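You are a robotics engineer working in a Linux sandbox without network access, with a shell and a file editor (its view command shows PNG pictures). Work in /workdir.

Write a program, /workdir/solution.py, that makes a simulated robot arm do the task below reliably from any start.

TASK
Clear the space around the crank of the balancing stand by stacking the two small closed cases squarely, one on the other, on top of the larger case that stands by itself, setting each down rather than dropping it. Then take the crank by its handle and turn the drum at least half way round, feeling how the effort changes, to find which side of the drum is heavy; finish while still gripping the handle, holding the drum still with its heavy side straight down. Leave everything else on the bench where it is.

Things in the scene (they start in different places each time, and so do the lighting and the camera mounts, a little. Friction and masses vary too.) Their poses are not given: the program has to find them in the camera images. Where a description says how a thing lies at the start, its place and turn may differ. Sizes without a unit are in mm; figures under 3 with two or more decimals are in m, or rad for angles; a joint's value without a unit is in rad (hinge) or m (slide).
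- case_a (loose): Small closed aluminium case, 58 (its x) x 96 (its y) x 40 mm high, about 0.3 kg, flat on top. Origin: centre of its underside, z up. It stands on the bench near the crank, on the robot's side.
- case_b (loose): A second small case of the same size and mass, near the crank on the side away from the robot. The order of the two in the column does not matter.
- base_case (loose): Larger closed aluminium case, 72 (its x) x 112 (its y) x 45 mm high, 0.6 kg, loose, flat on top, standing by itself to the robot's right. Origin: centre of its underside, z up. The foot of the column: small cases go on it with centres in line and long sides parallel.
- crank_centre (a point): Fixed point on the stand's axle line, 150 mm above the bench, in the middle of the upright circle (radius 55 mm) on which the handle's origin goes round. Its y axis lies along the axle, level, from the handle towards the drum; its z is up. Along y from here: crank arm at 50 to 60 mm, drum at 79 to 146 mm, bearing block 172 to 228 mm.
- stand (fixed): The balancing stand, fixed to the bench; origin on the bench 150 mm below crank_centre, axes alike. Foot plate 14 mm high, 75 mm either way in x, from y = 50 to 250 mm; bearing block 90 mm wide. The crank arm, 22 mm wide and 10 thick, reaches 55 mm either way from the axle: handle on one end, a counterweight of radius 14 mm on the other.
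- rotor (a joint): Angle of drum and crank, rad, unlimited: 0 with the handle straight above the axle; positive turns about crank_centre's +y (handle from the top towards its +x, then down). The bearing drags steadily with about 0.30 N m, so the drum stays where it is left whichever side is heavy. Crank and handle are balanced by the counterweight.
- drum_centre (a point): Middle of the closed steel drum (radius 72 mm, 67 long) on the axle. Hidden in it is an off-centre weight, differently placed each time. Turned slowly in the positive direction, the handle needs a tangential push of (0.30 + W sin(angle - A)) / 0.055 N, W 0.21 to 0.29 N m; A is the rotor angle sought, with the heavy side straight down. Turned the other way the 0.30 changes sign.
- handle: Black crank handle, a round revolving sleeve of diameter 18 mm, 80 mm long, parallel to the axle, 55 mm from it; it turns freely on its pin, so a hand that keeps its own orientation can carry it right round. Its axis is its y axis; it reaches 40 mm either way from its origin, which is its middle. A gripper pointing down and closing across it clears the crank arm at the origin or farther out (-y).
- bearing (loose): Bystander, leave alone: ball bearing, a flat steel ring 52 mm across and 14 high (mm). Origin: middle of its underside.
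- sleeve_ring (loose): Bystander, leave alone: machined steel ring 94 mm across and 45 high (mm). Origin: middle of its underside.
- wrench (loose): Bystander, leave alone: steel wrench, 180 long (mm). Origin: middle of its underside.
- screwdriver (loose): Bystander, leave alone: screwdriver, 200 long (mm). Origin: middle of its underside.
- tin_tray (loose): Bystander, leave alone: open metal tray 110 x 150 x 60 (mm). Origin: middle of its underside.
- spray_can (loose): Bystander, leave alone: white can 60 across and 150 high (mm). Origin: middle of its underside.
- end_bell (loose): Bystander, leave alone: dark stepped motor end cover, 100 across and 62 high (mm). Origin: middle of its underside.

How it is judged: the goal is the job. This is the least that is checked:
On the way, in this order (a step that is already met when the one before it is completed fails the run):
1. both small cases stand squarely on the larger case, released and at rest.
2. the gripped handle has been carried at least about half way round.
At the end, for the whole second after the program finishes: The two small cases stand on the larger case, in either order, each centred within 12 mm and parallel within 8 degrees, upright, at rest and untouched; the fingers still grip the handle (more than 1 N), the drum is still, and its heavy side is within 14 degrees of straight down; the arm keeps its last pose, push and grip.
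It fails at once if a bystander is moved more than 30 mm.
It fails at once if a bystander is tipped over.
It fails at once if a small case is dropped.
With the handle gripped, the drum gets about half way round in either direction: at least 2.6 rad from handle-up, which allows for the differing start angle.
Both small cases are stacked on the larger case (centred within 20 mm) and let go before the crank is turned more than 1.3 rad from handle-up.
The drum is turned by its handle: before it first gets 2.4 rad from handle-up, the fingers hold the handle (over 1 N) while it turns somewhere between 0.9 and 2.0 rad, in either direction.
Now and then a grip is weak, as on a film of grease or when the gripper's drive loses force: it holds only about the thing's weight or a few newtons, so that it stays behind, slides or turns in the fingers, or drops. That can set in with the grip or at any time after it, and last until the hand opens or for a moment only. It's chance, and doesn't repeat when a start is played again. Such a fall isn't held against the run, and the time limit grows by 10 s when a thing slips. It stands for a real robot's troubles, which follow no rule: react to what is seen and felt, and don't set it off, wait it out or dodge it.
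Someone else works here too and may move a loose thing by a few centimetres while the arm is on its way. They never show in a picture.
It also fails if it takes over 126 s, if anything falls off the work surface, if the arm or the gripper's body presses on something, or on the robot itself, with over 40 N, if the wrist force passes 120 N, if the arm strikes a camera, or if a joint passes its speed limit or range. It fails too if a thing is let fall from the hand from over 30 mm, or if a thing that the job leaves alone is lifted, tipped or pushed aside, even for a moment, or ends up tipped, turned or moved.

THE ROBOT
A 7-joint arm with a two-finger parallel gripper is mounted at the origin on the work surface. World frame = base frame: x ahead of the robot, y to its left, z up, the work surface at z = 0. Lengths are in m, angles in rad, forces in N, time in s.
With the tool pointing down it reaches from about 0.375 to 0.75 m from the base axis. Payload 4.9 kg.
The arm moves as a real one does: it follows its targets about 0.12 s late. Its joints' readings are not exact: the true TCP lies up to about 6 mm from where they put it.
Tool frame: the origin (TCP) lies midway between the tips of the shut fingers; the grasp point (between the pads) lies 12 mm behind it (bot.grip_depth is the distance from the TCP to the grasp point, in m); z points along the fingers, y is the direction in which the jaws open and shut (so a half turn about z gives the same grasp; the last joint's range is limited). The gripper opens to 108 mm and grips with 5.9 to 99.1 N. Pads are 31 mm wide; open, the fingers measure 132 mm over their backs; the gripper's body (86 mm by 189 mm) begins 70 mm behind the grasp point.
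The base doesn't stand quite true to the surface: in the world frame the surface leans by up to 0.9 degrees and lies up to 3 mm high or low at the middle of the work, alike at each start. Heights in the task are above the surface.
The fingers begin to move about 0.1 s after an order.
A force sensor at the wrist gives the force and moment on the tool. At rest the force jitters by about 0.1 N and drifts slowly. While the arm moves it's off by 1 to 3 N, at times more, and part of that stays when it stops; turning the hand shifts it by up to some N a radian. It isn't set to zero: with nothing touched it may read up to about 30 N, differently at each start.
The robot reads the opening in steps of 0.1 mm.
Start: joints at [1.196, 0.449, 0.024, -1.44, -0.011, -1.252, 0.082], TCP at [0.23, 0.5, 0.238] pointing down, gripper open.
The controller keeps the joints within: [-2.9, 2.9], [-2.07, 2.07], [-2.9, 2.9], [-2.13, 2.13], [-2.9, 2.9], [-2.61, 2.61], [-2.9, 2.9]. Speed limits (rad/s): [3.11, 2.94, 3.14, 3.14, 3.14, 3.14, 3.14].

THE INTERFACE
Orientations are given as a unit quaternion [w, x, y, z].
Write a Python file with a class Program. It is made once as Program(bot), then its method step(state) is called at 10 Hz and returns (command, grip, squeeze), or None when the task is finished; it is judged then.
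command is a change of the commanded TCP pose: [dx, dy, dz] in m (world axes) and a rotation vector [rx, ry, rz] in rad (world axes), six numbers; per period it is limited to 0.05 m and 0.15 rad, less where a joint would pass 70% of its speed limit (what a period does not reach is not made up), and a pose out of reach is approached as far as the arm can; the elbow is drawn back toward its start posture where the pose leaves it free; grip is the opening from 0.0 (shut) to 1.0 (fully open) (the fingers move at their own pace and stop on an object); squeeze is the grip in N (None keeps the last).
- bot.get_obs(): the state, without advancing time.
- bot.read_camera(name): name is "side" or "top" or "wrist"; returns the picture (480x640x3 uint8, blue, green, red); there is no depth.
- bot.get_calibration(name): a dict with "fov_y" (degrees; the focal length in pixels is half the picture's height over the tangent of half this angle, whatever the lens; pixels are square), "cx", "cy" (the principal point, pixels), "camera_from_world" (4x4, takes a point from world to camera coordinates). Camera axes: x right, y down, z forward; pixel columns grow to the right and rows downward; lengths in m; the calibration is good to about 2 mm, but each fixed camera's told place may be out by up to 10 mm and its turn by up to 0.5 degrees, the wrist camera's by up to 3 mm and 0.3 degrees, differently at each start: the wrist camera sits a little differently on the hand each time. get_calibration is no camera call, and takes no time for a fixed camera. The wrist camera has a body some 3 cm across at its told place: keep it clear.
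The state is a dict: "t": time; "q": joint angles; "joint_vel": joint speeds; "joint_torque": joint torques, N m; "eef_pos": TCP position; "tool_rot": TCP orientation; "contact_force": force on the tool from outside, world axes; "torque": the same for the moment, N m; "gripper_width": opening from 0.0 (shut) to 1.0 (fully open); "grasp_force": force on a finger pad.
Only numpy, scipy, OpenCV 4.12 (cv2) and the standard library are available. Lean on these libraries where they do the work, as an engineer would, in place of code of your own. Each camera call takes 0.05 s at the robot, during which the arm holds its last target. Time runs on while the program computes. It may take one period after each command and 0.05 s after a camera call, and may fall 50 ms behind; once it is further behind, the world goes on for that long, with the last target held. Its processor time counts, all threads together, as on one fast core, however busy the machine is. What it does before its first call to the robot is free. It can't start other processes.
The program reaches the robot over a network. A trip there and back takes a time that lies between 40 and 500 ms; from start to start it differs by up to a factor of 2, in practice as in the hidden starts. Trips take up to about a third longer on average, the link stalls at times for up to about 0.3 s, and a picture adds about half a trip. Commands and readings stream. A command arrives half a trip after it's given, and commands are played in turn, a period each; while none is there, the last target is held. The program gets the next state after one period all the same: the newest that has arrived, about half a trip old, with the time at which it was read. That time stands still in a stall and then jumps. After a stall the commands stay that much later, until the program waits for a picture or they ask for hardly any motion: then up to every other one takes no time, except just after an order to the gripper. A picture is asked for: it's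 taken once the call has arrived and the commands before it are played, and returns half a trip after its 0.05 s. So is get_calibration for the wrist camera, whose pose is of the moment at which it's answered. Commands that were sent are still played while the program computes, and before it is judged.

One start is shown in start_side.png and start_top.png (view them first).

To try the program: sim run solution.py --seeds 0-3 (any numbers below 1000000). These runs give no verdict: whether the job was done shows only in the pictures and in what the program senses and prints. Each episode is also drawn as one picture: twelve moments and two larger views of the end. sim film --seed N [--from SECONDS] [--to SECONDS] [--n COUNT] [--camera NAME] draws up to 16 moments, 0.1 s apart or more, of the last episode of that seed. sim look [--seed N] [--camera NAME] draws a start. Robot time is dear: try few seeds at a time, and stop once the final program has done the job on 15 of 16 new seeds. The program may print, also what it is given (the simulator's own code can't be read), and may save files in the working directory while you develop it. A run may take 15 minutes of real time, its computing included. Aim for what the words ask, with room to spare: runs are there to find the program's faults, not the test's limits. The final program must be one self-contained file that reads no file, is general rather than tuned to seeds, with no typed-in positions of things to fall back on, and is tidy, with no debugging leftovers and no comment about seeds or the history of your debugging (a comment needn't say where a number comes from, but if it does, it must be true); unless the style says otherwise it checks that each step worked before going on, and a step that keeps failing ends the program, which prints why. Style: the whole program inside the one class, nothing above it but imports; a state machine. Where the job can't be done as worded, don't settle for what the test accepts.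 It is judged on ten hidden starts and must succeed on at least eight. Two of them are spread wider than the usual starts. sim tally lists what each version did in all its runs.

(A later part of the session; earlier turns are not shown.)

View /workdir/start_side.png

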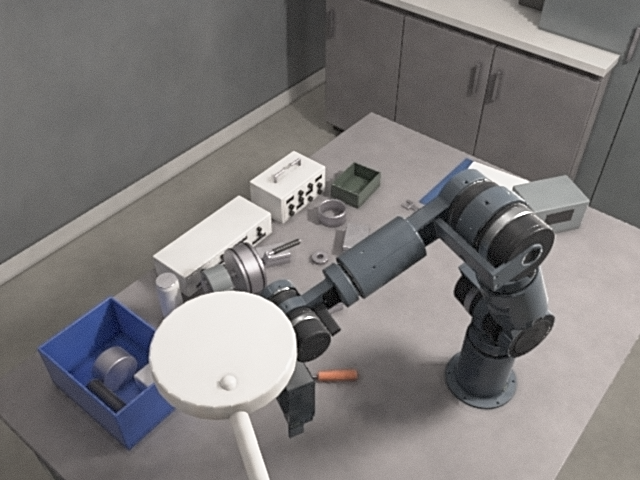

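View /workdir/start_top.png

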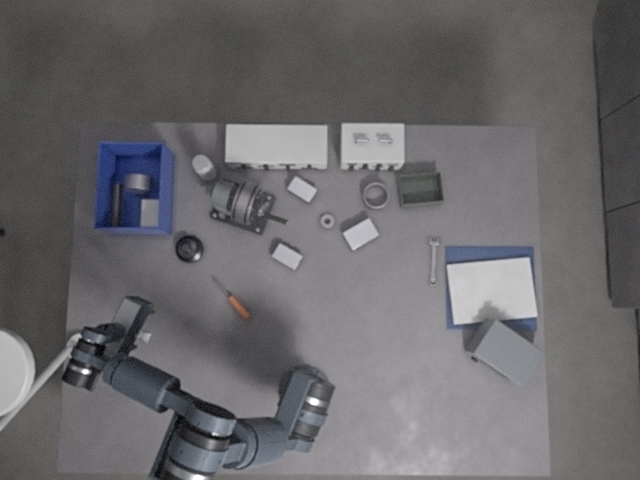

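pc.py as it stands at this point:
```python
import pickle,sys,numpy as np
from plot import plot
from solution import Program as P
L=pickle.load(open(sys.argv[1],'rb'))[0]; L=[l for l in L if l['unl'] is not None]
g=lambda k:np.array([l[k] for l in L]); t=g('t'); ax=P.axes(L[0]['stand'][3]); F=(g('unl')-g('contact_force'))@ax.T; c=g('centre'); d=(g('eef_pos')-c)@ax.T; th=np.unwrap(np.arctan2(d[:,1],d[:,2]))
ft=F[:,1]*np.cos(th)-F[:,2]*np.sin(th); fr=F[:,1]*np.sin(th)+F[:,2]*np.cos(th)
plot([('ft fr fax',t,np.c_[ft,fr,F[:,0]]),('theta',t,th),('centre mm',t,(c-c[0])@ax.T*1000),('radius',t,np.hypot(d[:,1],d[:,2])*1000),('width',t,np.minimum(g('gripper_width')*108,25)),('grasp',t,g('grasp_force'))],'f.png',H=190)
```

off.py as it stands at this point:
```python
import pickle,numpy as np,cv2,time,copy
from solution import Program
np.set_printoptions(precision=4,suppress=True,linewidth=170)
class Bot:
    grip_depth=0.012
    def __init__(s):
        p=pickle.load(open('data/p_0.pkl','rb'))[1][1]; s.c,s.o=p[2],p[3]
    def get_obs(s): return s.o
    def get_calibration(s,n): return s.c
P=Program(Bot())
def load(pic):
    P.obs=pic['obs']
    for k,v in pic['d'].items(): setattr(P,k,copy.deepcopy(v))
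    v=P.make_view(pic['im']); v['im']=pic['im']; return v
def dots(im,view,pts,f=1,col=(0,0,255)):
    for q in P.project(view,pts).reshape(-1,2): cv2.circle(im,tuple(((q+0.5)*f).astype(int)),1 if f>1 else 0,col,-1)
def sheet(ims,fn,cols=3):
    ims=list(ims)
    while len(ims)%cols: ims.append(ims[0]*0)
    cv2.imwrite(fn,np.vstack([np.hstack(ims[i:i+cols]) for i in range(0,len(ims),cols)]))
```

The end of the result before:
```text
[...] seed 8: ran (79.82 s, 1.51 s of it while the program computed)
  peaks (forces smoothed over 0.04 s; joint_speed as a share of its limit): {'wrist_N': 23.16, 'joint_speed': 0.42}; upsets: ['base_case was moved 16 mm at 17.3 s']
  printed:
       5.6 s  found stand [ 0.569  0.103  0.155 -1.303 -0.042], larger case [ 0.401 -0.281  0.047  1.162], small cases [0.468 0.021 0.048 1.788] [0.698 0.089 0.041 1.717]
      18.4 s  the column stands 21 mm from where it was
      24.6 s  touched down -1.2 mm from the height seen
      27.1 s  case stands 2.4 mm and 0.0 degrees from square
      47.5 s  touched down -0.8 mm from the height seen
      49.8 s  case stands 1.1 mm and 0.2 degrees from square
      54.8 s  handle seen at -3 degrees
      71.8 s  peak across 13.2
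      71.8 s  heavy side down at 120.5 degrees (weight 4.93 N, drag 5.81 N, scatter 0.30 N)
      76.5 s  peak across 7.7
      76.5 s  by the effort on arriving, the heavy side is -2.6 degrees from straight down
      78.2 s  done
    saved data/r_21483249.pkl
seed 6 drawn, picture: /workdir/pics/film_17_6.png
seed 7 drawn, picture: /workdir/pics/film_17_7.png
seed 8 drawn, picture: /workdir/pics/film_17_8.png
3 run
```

```bash
cd /workdir; python3 pc.py data/r_21484502.pkl; python3 - <<'E'
from off import *
L,pics,said=pickle.load(open('data/r_21484502.pkl','rb'))
for l in L:
    if 56.9<l['t']<60.2 or 68<l['t']<71: print('%.1f'%l['t'],l['state'],l['eef_pos'],l['contact_force']-(l['unl'] if l['unl'] is not None else 0),'%.1f %.1f'%(l['gripper_width']*108,l['grasp_force']),l['stand'][4].round(2))
out=[]
for p in pics:
    if p['state']=='reach_handle': out.append(p['im'][:340])
L,pics,said=pickle.load(open('data/r_21477603.pkl','rb'))
out+=[p['im'][:340] for p in pics if p['state']=='survey']
out+=[p['im'][:340] for p in pics if p['state']=='search_case']
sheet(out,'m.png')
E
```

View /workdir/m.png

```text
57.0 grip_handle [ 0.576  -0.0206  0.1903] [1.536  0.2859 5.2796] 17.6 33.4 0.14
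57.1 feel_drum [ 0.576  -0.0205  0.1903] [ 1.3509 -0.3506 -2.2198] 17.6 32.0 0.15
57.2 feel_drum [ 0.576  -0.0206  0.1903] [ 1.2608 -0.2352 -2.0205] 17.6 32.0 0.18
57.3 feel_drum [ 0.576  -0.0205  0.1903] [ 1.2209 -0.1978 -2.186 ] 17.6 32.0 0.22
57.4 feel_drum [ 0.576  -0.0205  0.1903] [ 1.1906 -0.2878 -2.9411] 17.6 32.0 0.27
57.5 feel_drum [ 0.5759 -0.0205  0.1903] [ 1.1466 -0.4414 -3.4609] 17.6 32.0 0.33
57.6 feel_drum [ 0.5758 -0.0205  0.1905] [-0.6165 -0.6988 -7.2448] 17.6 32.0 0.38
57.7 feel_drum [ 0.5759 -0.0205  0.1904] [-8.5118  0.8377 -0.033 ] 17.6 32.0 0.44
57.8 feel_drum [ 0.577  -0.0206  0.1899] [-10.5369   1.0289  -2.6513] 17.6 32.0 0.49
57.9 feel_drum [ 0.5791 -0.0206  0.1887] [-11.3932   0.6416  -4.2892] 17.6 32.0 0.55
58.0 feel_drum [ 0.5811 -0.0207  0.1875] [-12.3995   0.9455  -5.6229] 17.6 32.0 0.6
58.1 feel_drum [ 0.5833 -0.0208  0.1861] [-13.7312   1.1127  -7.1232] 17.6 32.0 0.66
58.2 feel_drum [ 0.5856 -0.0208  0.1845] [-16.2443   0.9891  -8.1429] 17.6 32.0 0.71
58.3 feel_drum [ 0.5877 -0.0209  0.1828] [-17.3184   1.54    -9.685 ] 17.6 32.0 0.77
58.4 feel_drum [ 0.5895 -0.0209  0.1812] [-18.9055   1.4959  -9.9264] 17.6 32.0 0.82
58.5 feel_drum [ 0.5914 -0.021   0.1793] [-20.3404   1.7934 -10.6505] 17.6 32.0 0.87
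58.6 feel_drum [ 0.5934 -0.021   0.1771] [-22.1094   1.7337 -10.7216] 17.6 32.0 0.93
58.7 feel_drum [ 0.5952 -0.0211  0.175 ] [-23.3334   1.2361 -10.2234] 17.6 32.0 0.98
58.8 feel_drum [ 0.5967 -0.0211  0.1728] [-24.0684   2.0212 -10.1233] 17.6 32.0 1.04
58.9 feel_drum [ 0.5983 -0.0212  0.1706] [-25.4513   2.4044  -9.7881] 17.6 32.0 1.09
59.0 feel_drum [ 0.5995 -0.0212  0.1686] [-27.2847   2.3836  -9.1387] 17.6 32.0 1.15
59.1 handle_lost [ 0.6011 -0.0213  0.1657] [-27.8292   2.4537  -8.2773] 17.7 32.0 0.82
59.2 handle_lost [ 0.6022 -0.0213  0.1633] [-28.5196   2.7694  -7.9378] 17.7 32.0 0.82
59.3 handle_lost [ 0.6032 -0.0213  0.1609] [-30.3917   3.3314  -7.3413] 17.7 32.0 0.82
59.4 handle_lost [ 0.6043 -0.0214  0.1577] [-31.6154   3.6406  -5.7076] 17.7 32.0 0.82
59.5 handle_lost [ 0.605  -0.0213  0.1552] [-32.2796   3.5294  -4.4489] 17.7 32.0 0.82
59.6 handle_lost [ 0.6097 -0.0216  0.1554] [-14.9761   2.7627  -1.4084] 25.2 7.6 0.82
59.7 handle_lost [ 0.6156 -0.0218  0.1568] [ 1.1044 -0.0503 -0.2107] 37.6 0.0 0.82
59.8 reach_handle [ 0.6172 -0.022   0.1573] [-0.1365  0.0155 -0.2211] 47.9 0.0 0.82
59.9 reach_handle [ 0.6172 -0.0221  0.1573] [ 0.1811  0.0132 -0.096 ] 49.7 0.0 0.82
60.0 reach_handle [ 0.6172 -0.0221  0.1573] [ 0.0206  0.0689 -0.1867] 50.0 0.0 0.82
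60.1 reach_handle [ 0.6173 -0.022   0.1573] [ 0.2362  0.0744 -0.1441] 50.0 0.0 0.82
60.2 reach_handle [ 0.6173 -0.0221  0.1574] [ 0.3837  0.1829 -0.1616] 50.0 0.0 0.82
68.0 grip_handle [ 0.6086 -0.024   0.1283] [ 0.111   0.5613 -0.0583] 50.0 0.0 1.87
68.2 grip_handle [ 0.6089 -0.024   0.1288] [-0.0457  0.4335  0.1126] 42.8 0.0 1.87
68.3 grip_handle [ 0.6089 -0.024   0.1291] [0.1764 0.22   0.0469] 30.3 0.0 1.87
68.3 grip_handle [ 0.6071 -0.024   0.1289] [-14.1626   4.4686   0.5961] 19.3 6.6 1.87
68.5 grip_handle [ 0.6058 -0.0239  0.1288] [-11.7708   0.8706   1.0195] 16.9 31.9 1.87
68.5 feel_drum [ 0.6059 -0.0239  0.1288] [-11.6908   0.8385   0.8867] 16.9 31.9 1.88
68.5 feel_drum [ 0.6059 -0.0239  0.1288] [-11.6908   0.8385   0.8867] 16.9 31.9 1.91
68.8 feel_drum [ 0.6058 -0.0239  0.1288] [-11.6863   0.7855   0.8939] 16.9 31.9 1.95
68.9 feel_drum [ 0.6058 -0.0239  0.1288] [-11.6624   0.6741   0.8584] 16.9 31.9 2.01
69.0 feel_drum [ 0.6059 -0.0239  0.1288] [-11.7862   0.7761   1.0358] 16.9 31.9 2.06
69.0 feel_drum [ 0.6059 -0.0239  0.1288] [-10.8999   0.8101   1.4735] 16.9 31.9 2.12
69.2 feel_drum [ 0.6059 -0.0239  0.1284] [-9.6049 -0.0411  1.9722] 16.9 31.9 2.17
69.3 feel_drum [ 0.6061 -0.0239  0.1274] [-6.9995 -0.4587  2.9061] 16.9 31.9 2.22
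69.4 feel_drum [ 0.6063 -0.0239  0.1261] [-4.4885  1.1181  3.401 ] 16.9 31.9 2.28
69.5 feel_drum [ 0.6066 -0.024   0.1241] [-0.4119  1.2972  3.623 ] 16.9 31.9 2.33
69.6 feel_drum [ 0.6067 -0.0239  0.1218] [4.8364 0.836  3.6247] 16.9 31.8 2.39
69.7 feel_drum [ 0.6068 -0.0239  0.1194] [11.5741  0.4505  3.1222] 16.9 31.8 2.44
69.8 feel_drum [ 0.6068 -0.0239  0.1174] [16.5    -0.4203  2.1901] 16.9 31.8 2.5
69.9 feel_drum [ 0.6066 -0.0239  0.1151] [21.6586 -1.7356  0.6246] 16.8 31.8 2.55
70.0 feel_drum [ 0.6064 -0.0239  0.1128] [27.3515 -1.7599 -0.9348] 16.8 31.9 2.61
70.1 handle_lost [ 0.6061 -0.0239  0.1105] [33.5988 -2.383  -3.2302] 16.8 31.9 2.18
70.2 handle_lost [ 0.6058 -0.0239  0.1085] [39.3019 -4.1549 -5.4936] 16.8 31.9 2.18
70.3 handle_lost [ 0.6054 -0.0239  0.1067] [45.9451 -5.0506 -8.6352] 16.8 32.0 2.18
70.3 handle_lost [ 0.6049 -0.024   0.1053] [ 50.5326  -6.2207 -11.4816] 16.8 32.0 2.18
70.5 handle_lost [ 0.6027 -0.0239  0.103 ] [ 48.7089  -7.2257 -17.1138] 16.8 32.0 2.18
70.6 handle_lost [ 0.599  -0.0237  0.1002] [ 48.5831  -7.1588 -28.0496] 17.1 33.1 2.18
70.7 handle_lost [ 0.5853 -0.0232  0.098 ] [-3.0097  0.0898 -0.5391] 25.4 0.0 2.18
70.8 handle_lost [ 0.5833 -0.0233  0.0974] [-8.1149 -0.2988  0.044 ] 36.9 3.3 2.18
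70.9 reach_handle [ 0.5838 -0.023   0.0976] [-0.1897 -0.0561 -0.1296] 48.1 0.0 2.18
71.0 reach_handle [ 0.5839 -0.0229  0.0979] [-0.2102  0.0941 -0.1644] 49.7 0.0 2.18
```

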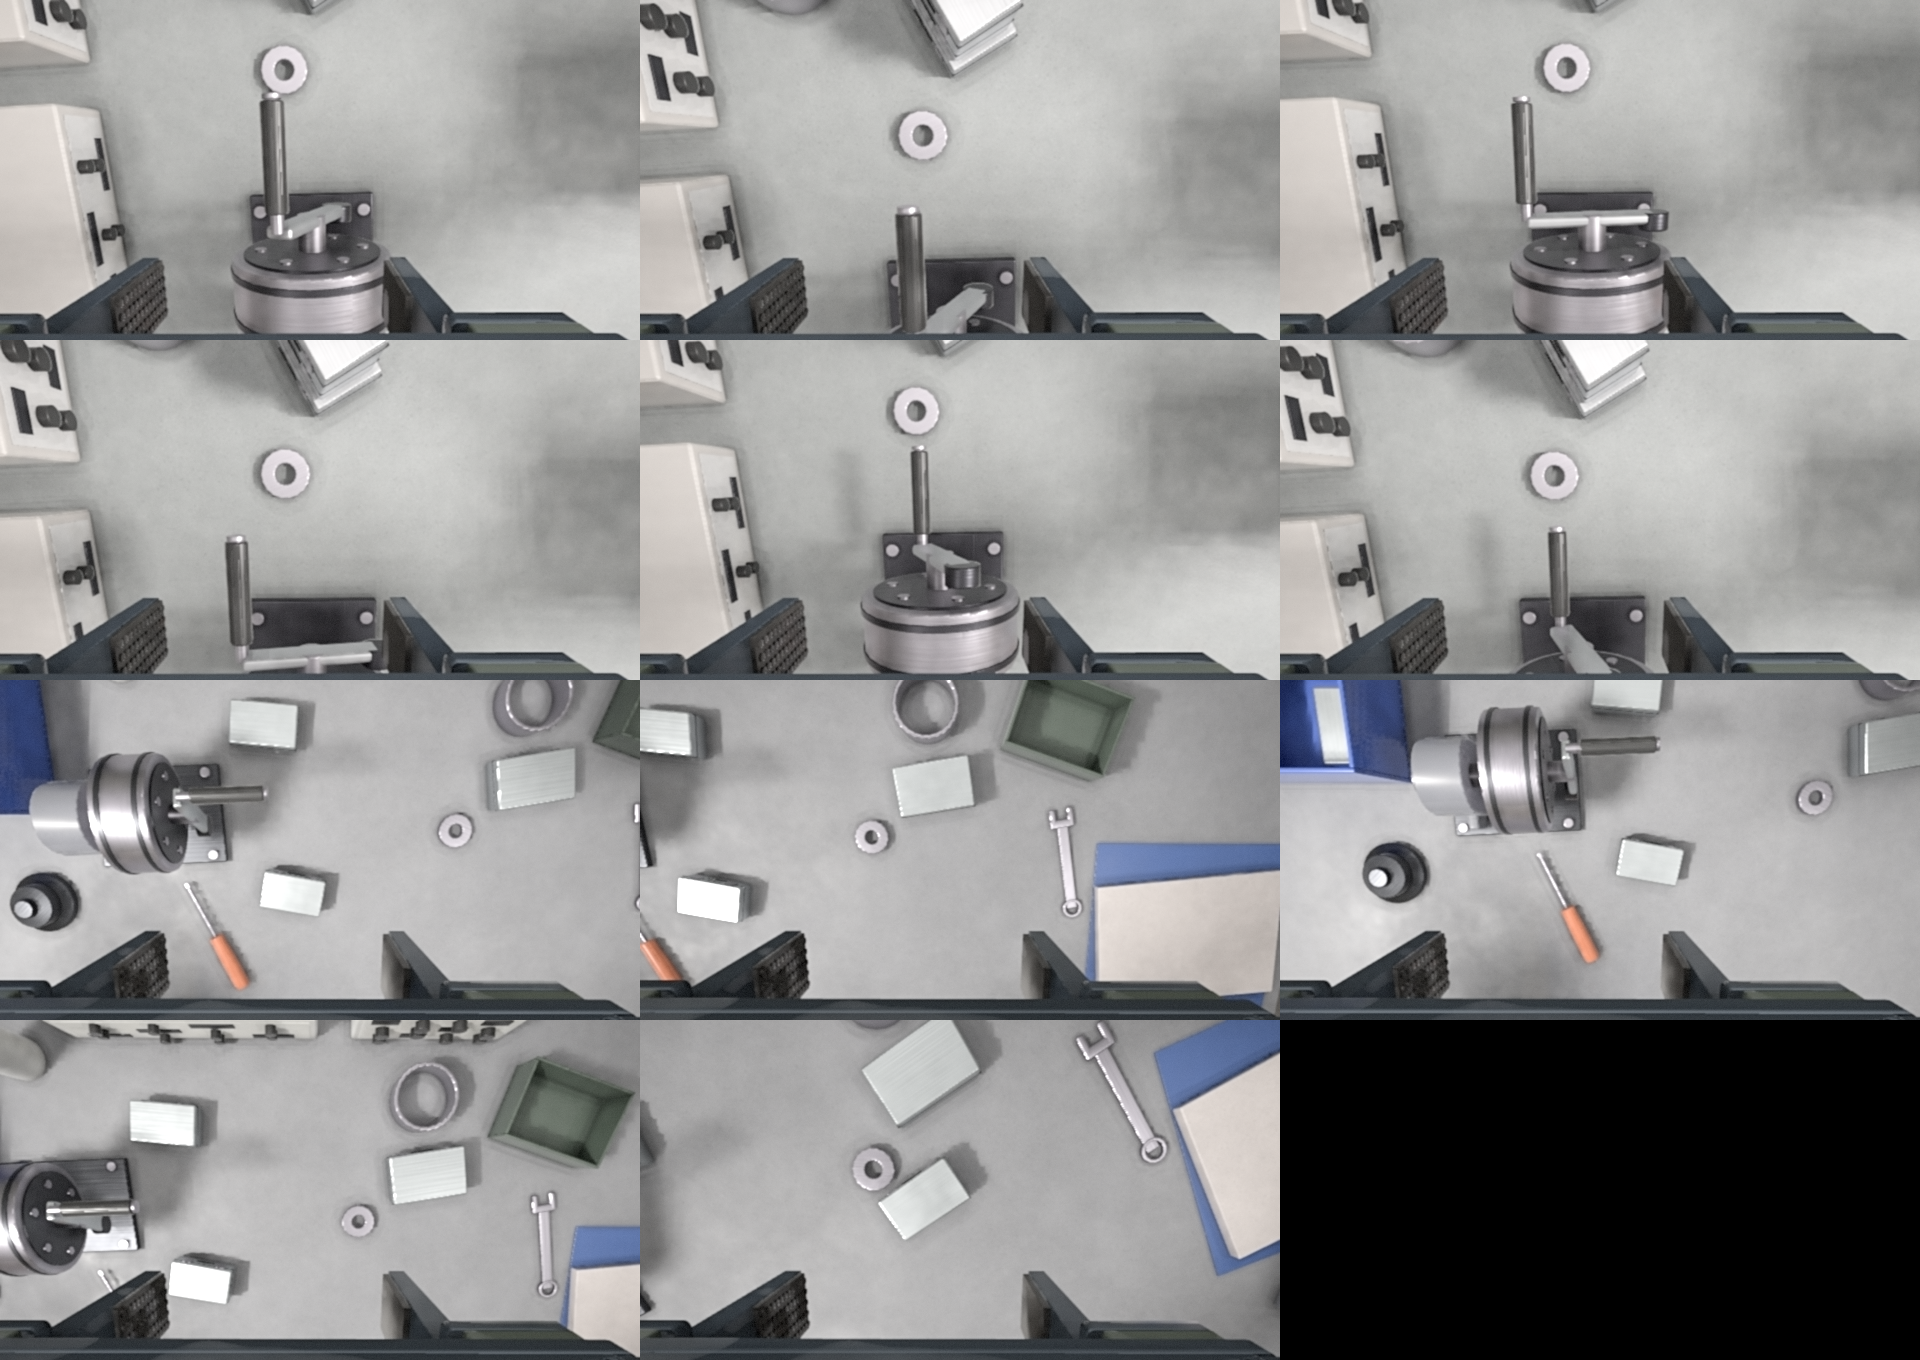

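```bash
cd /workdir; cat > t7.py <<'E'
from off import *
of=P.fit
def f(views,model,start,*a):
    r=of(views,model,start,*a); print(np.array(start),r[0],''.join('#' if g else '.' if s else ' ' for g,s in zip(r[1],r[2])),r[1].sum()); return r
P.fit=f
for fn in ('data/r_21484502.pkl','data/r_21477603.pkl'):
    L,pics,said=pickle.load(open(fn,'rb'))
    v=load(pics[0]); print('=>',P.find_stand(v))
    h=[p for p in pics if p['state']=='reach_handle']
    for a,b in zip(h[::2],h[1::2]):
        va=load(a);vb=load(b); print('refit',P.refit_stand([vb,va]))
E
python3 t7.py
```

```text
[ 0.5739 -0.0063  0.205  -1.6232] [ 0.5737 -0.0102  0.2051 -1.6108] ################ 16
[ 0.5737 -0.0102  0.15   -1.6108  0.    ] [ 0.5675 -0.01    0.1502 -1.6268  0.1124] ###################...#####..####..####.#####.######.#.#...##### 50
=> [ 0.5675 -0.01    0.1502 -1.6268  0.1124]
[ 0.5675 -0.01    0.1502 -1.6268  0.1624] [ 0.5687 -0.0084  0.1495 -1.6093  0.1369] ##################.......#.........           #.#..####.....#### 29
refit None
[ 0.5687 -0.0084  0.1495 -1.6093  2.0685] [ 0.5571 -0.0096  0.1591 -1.6212  1.8692] ##############..   ... .###. .###.     .      #  #.#####....#### 31
refit [ 0.5571 -0.0096  0.1591 -1.6212  1.8692]
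[ 0.5571 -0.0096  0.1591 -1.6212  2.8766] [ 0.5525 -0.0079  0.1556 -1.6055  2.8007] ################   #.# ##### #####     #      ####.############# 46
refit [ 0.5525 -0.0079  0.1556 -1.6055  2.8007]
[ 0.4821  0.0931  0.205  -1.8326] [ 0.4817  0.0934  0.2049 -1.7853] ##......######## 10
[ 0.3842  0.1735  0.205  -2.5656] [ 0.3803  0.1721  0.2049 -2.6556] ##########.##.#. 13
[ 0.3803  0.1721  0.15   -2.6556  0.    ] [ 0.3784  0.1806  0.1364 -2.6626  0.0687] ######.#######.....#...............##.##..#.........###.....###. 25
[ 0.3748  0.1819  0.15   -2.6556  0.2   ] [ 0.3725  0.1864  0.1294 -2.5896  0.1644] ..########..##.....#..........#.....####............#.#......... 18
[ 0.385   0.1626  0.15   -2.6556 -0.2   ] [ 0.383   0.1674  0.1326 -2.6615 -0.2288] ###..#########...............#......#.#.......#......##......##. 20
[ 0.3688  0.1919  0.15   -2.6556  0.4   ] [ 0.3669  0.1986  0.1377 -2.698   0.4323] ###...######..#....#...............###.............#.........##. 17
[ 0.3888  0.154   0.15   -2.6556 -0.4   ] [ 0.3837  0.1638  0.1477 -2.6844 -0.1942] ###.########.##...................###.#.......#...#..##......##. 23
[ 0.3624  0.2015  0.15   -2.6556  0.6   ] [ 0.3558  0.2079  0.1221 -2.6598  0.5802] ###############.....#. ..#.....#....#.##......    ...........##. 23
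[ 0.3914  0.1466  0.15   -2.6556 -0.6   ] [ 0.3805  0.158   0.117  -2.6948 -0.5094] ###############........#.....#....###.##........###.....##....#. 28
[ 0.572   0.1758  0.205  -1.7279] [ 0.5718  0.1738  0.205  -1.7418] .#..####..####.. 9
[ 0.4879  0.1226  0.205  -1.8326] [ 0.4896  0.1272  0.205  -1.7898] ..###......##... 5
=> None
[ 0.5533  0.1748  0.1505 -1.5503  0.1848] [ 0.5492  0.1746  0.1512 -1.5302  0.2927] ################   ### ##### #####     #      ##############.### 47
refit [ 0.5492  0.1746  0.1512 -1.5302  0.2927]
[ 0.5492  0.1746  0.1512 -1.5302  2.6064] [ 0.5493  0.1732  0.1534 -1.5303  2.6313] ###################################    #      ###########.###### 53
refit [ 0.5493  0.1732  0.1534 -1.5303  2.6313]
[ 0.5493  0.1732  0.1534 -1.5303  2.8717] [ 0.5492  0.1735  0.1535 -1.5299  2.8857] ###################################    #      #############.#### 53
refit [ 0.5492  0.1735  0.1535 -1.5299  2.8857]
```

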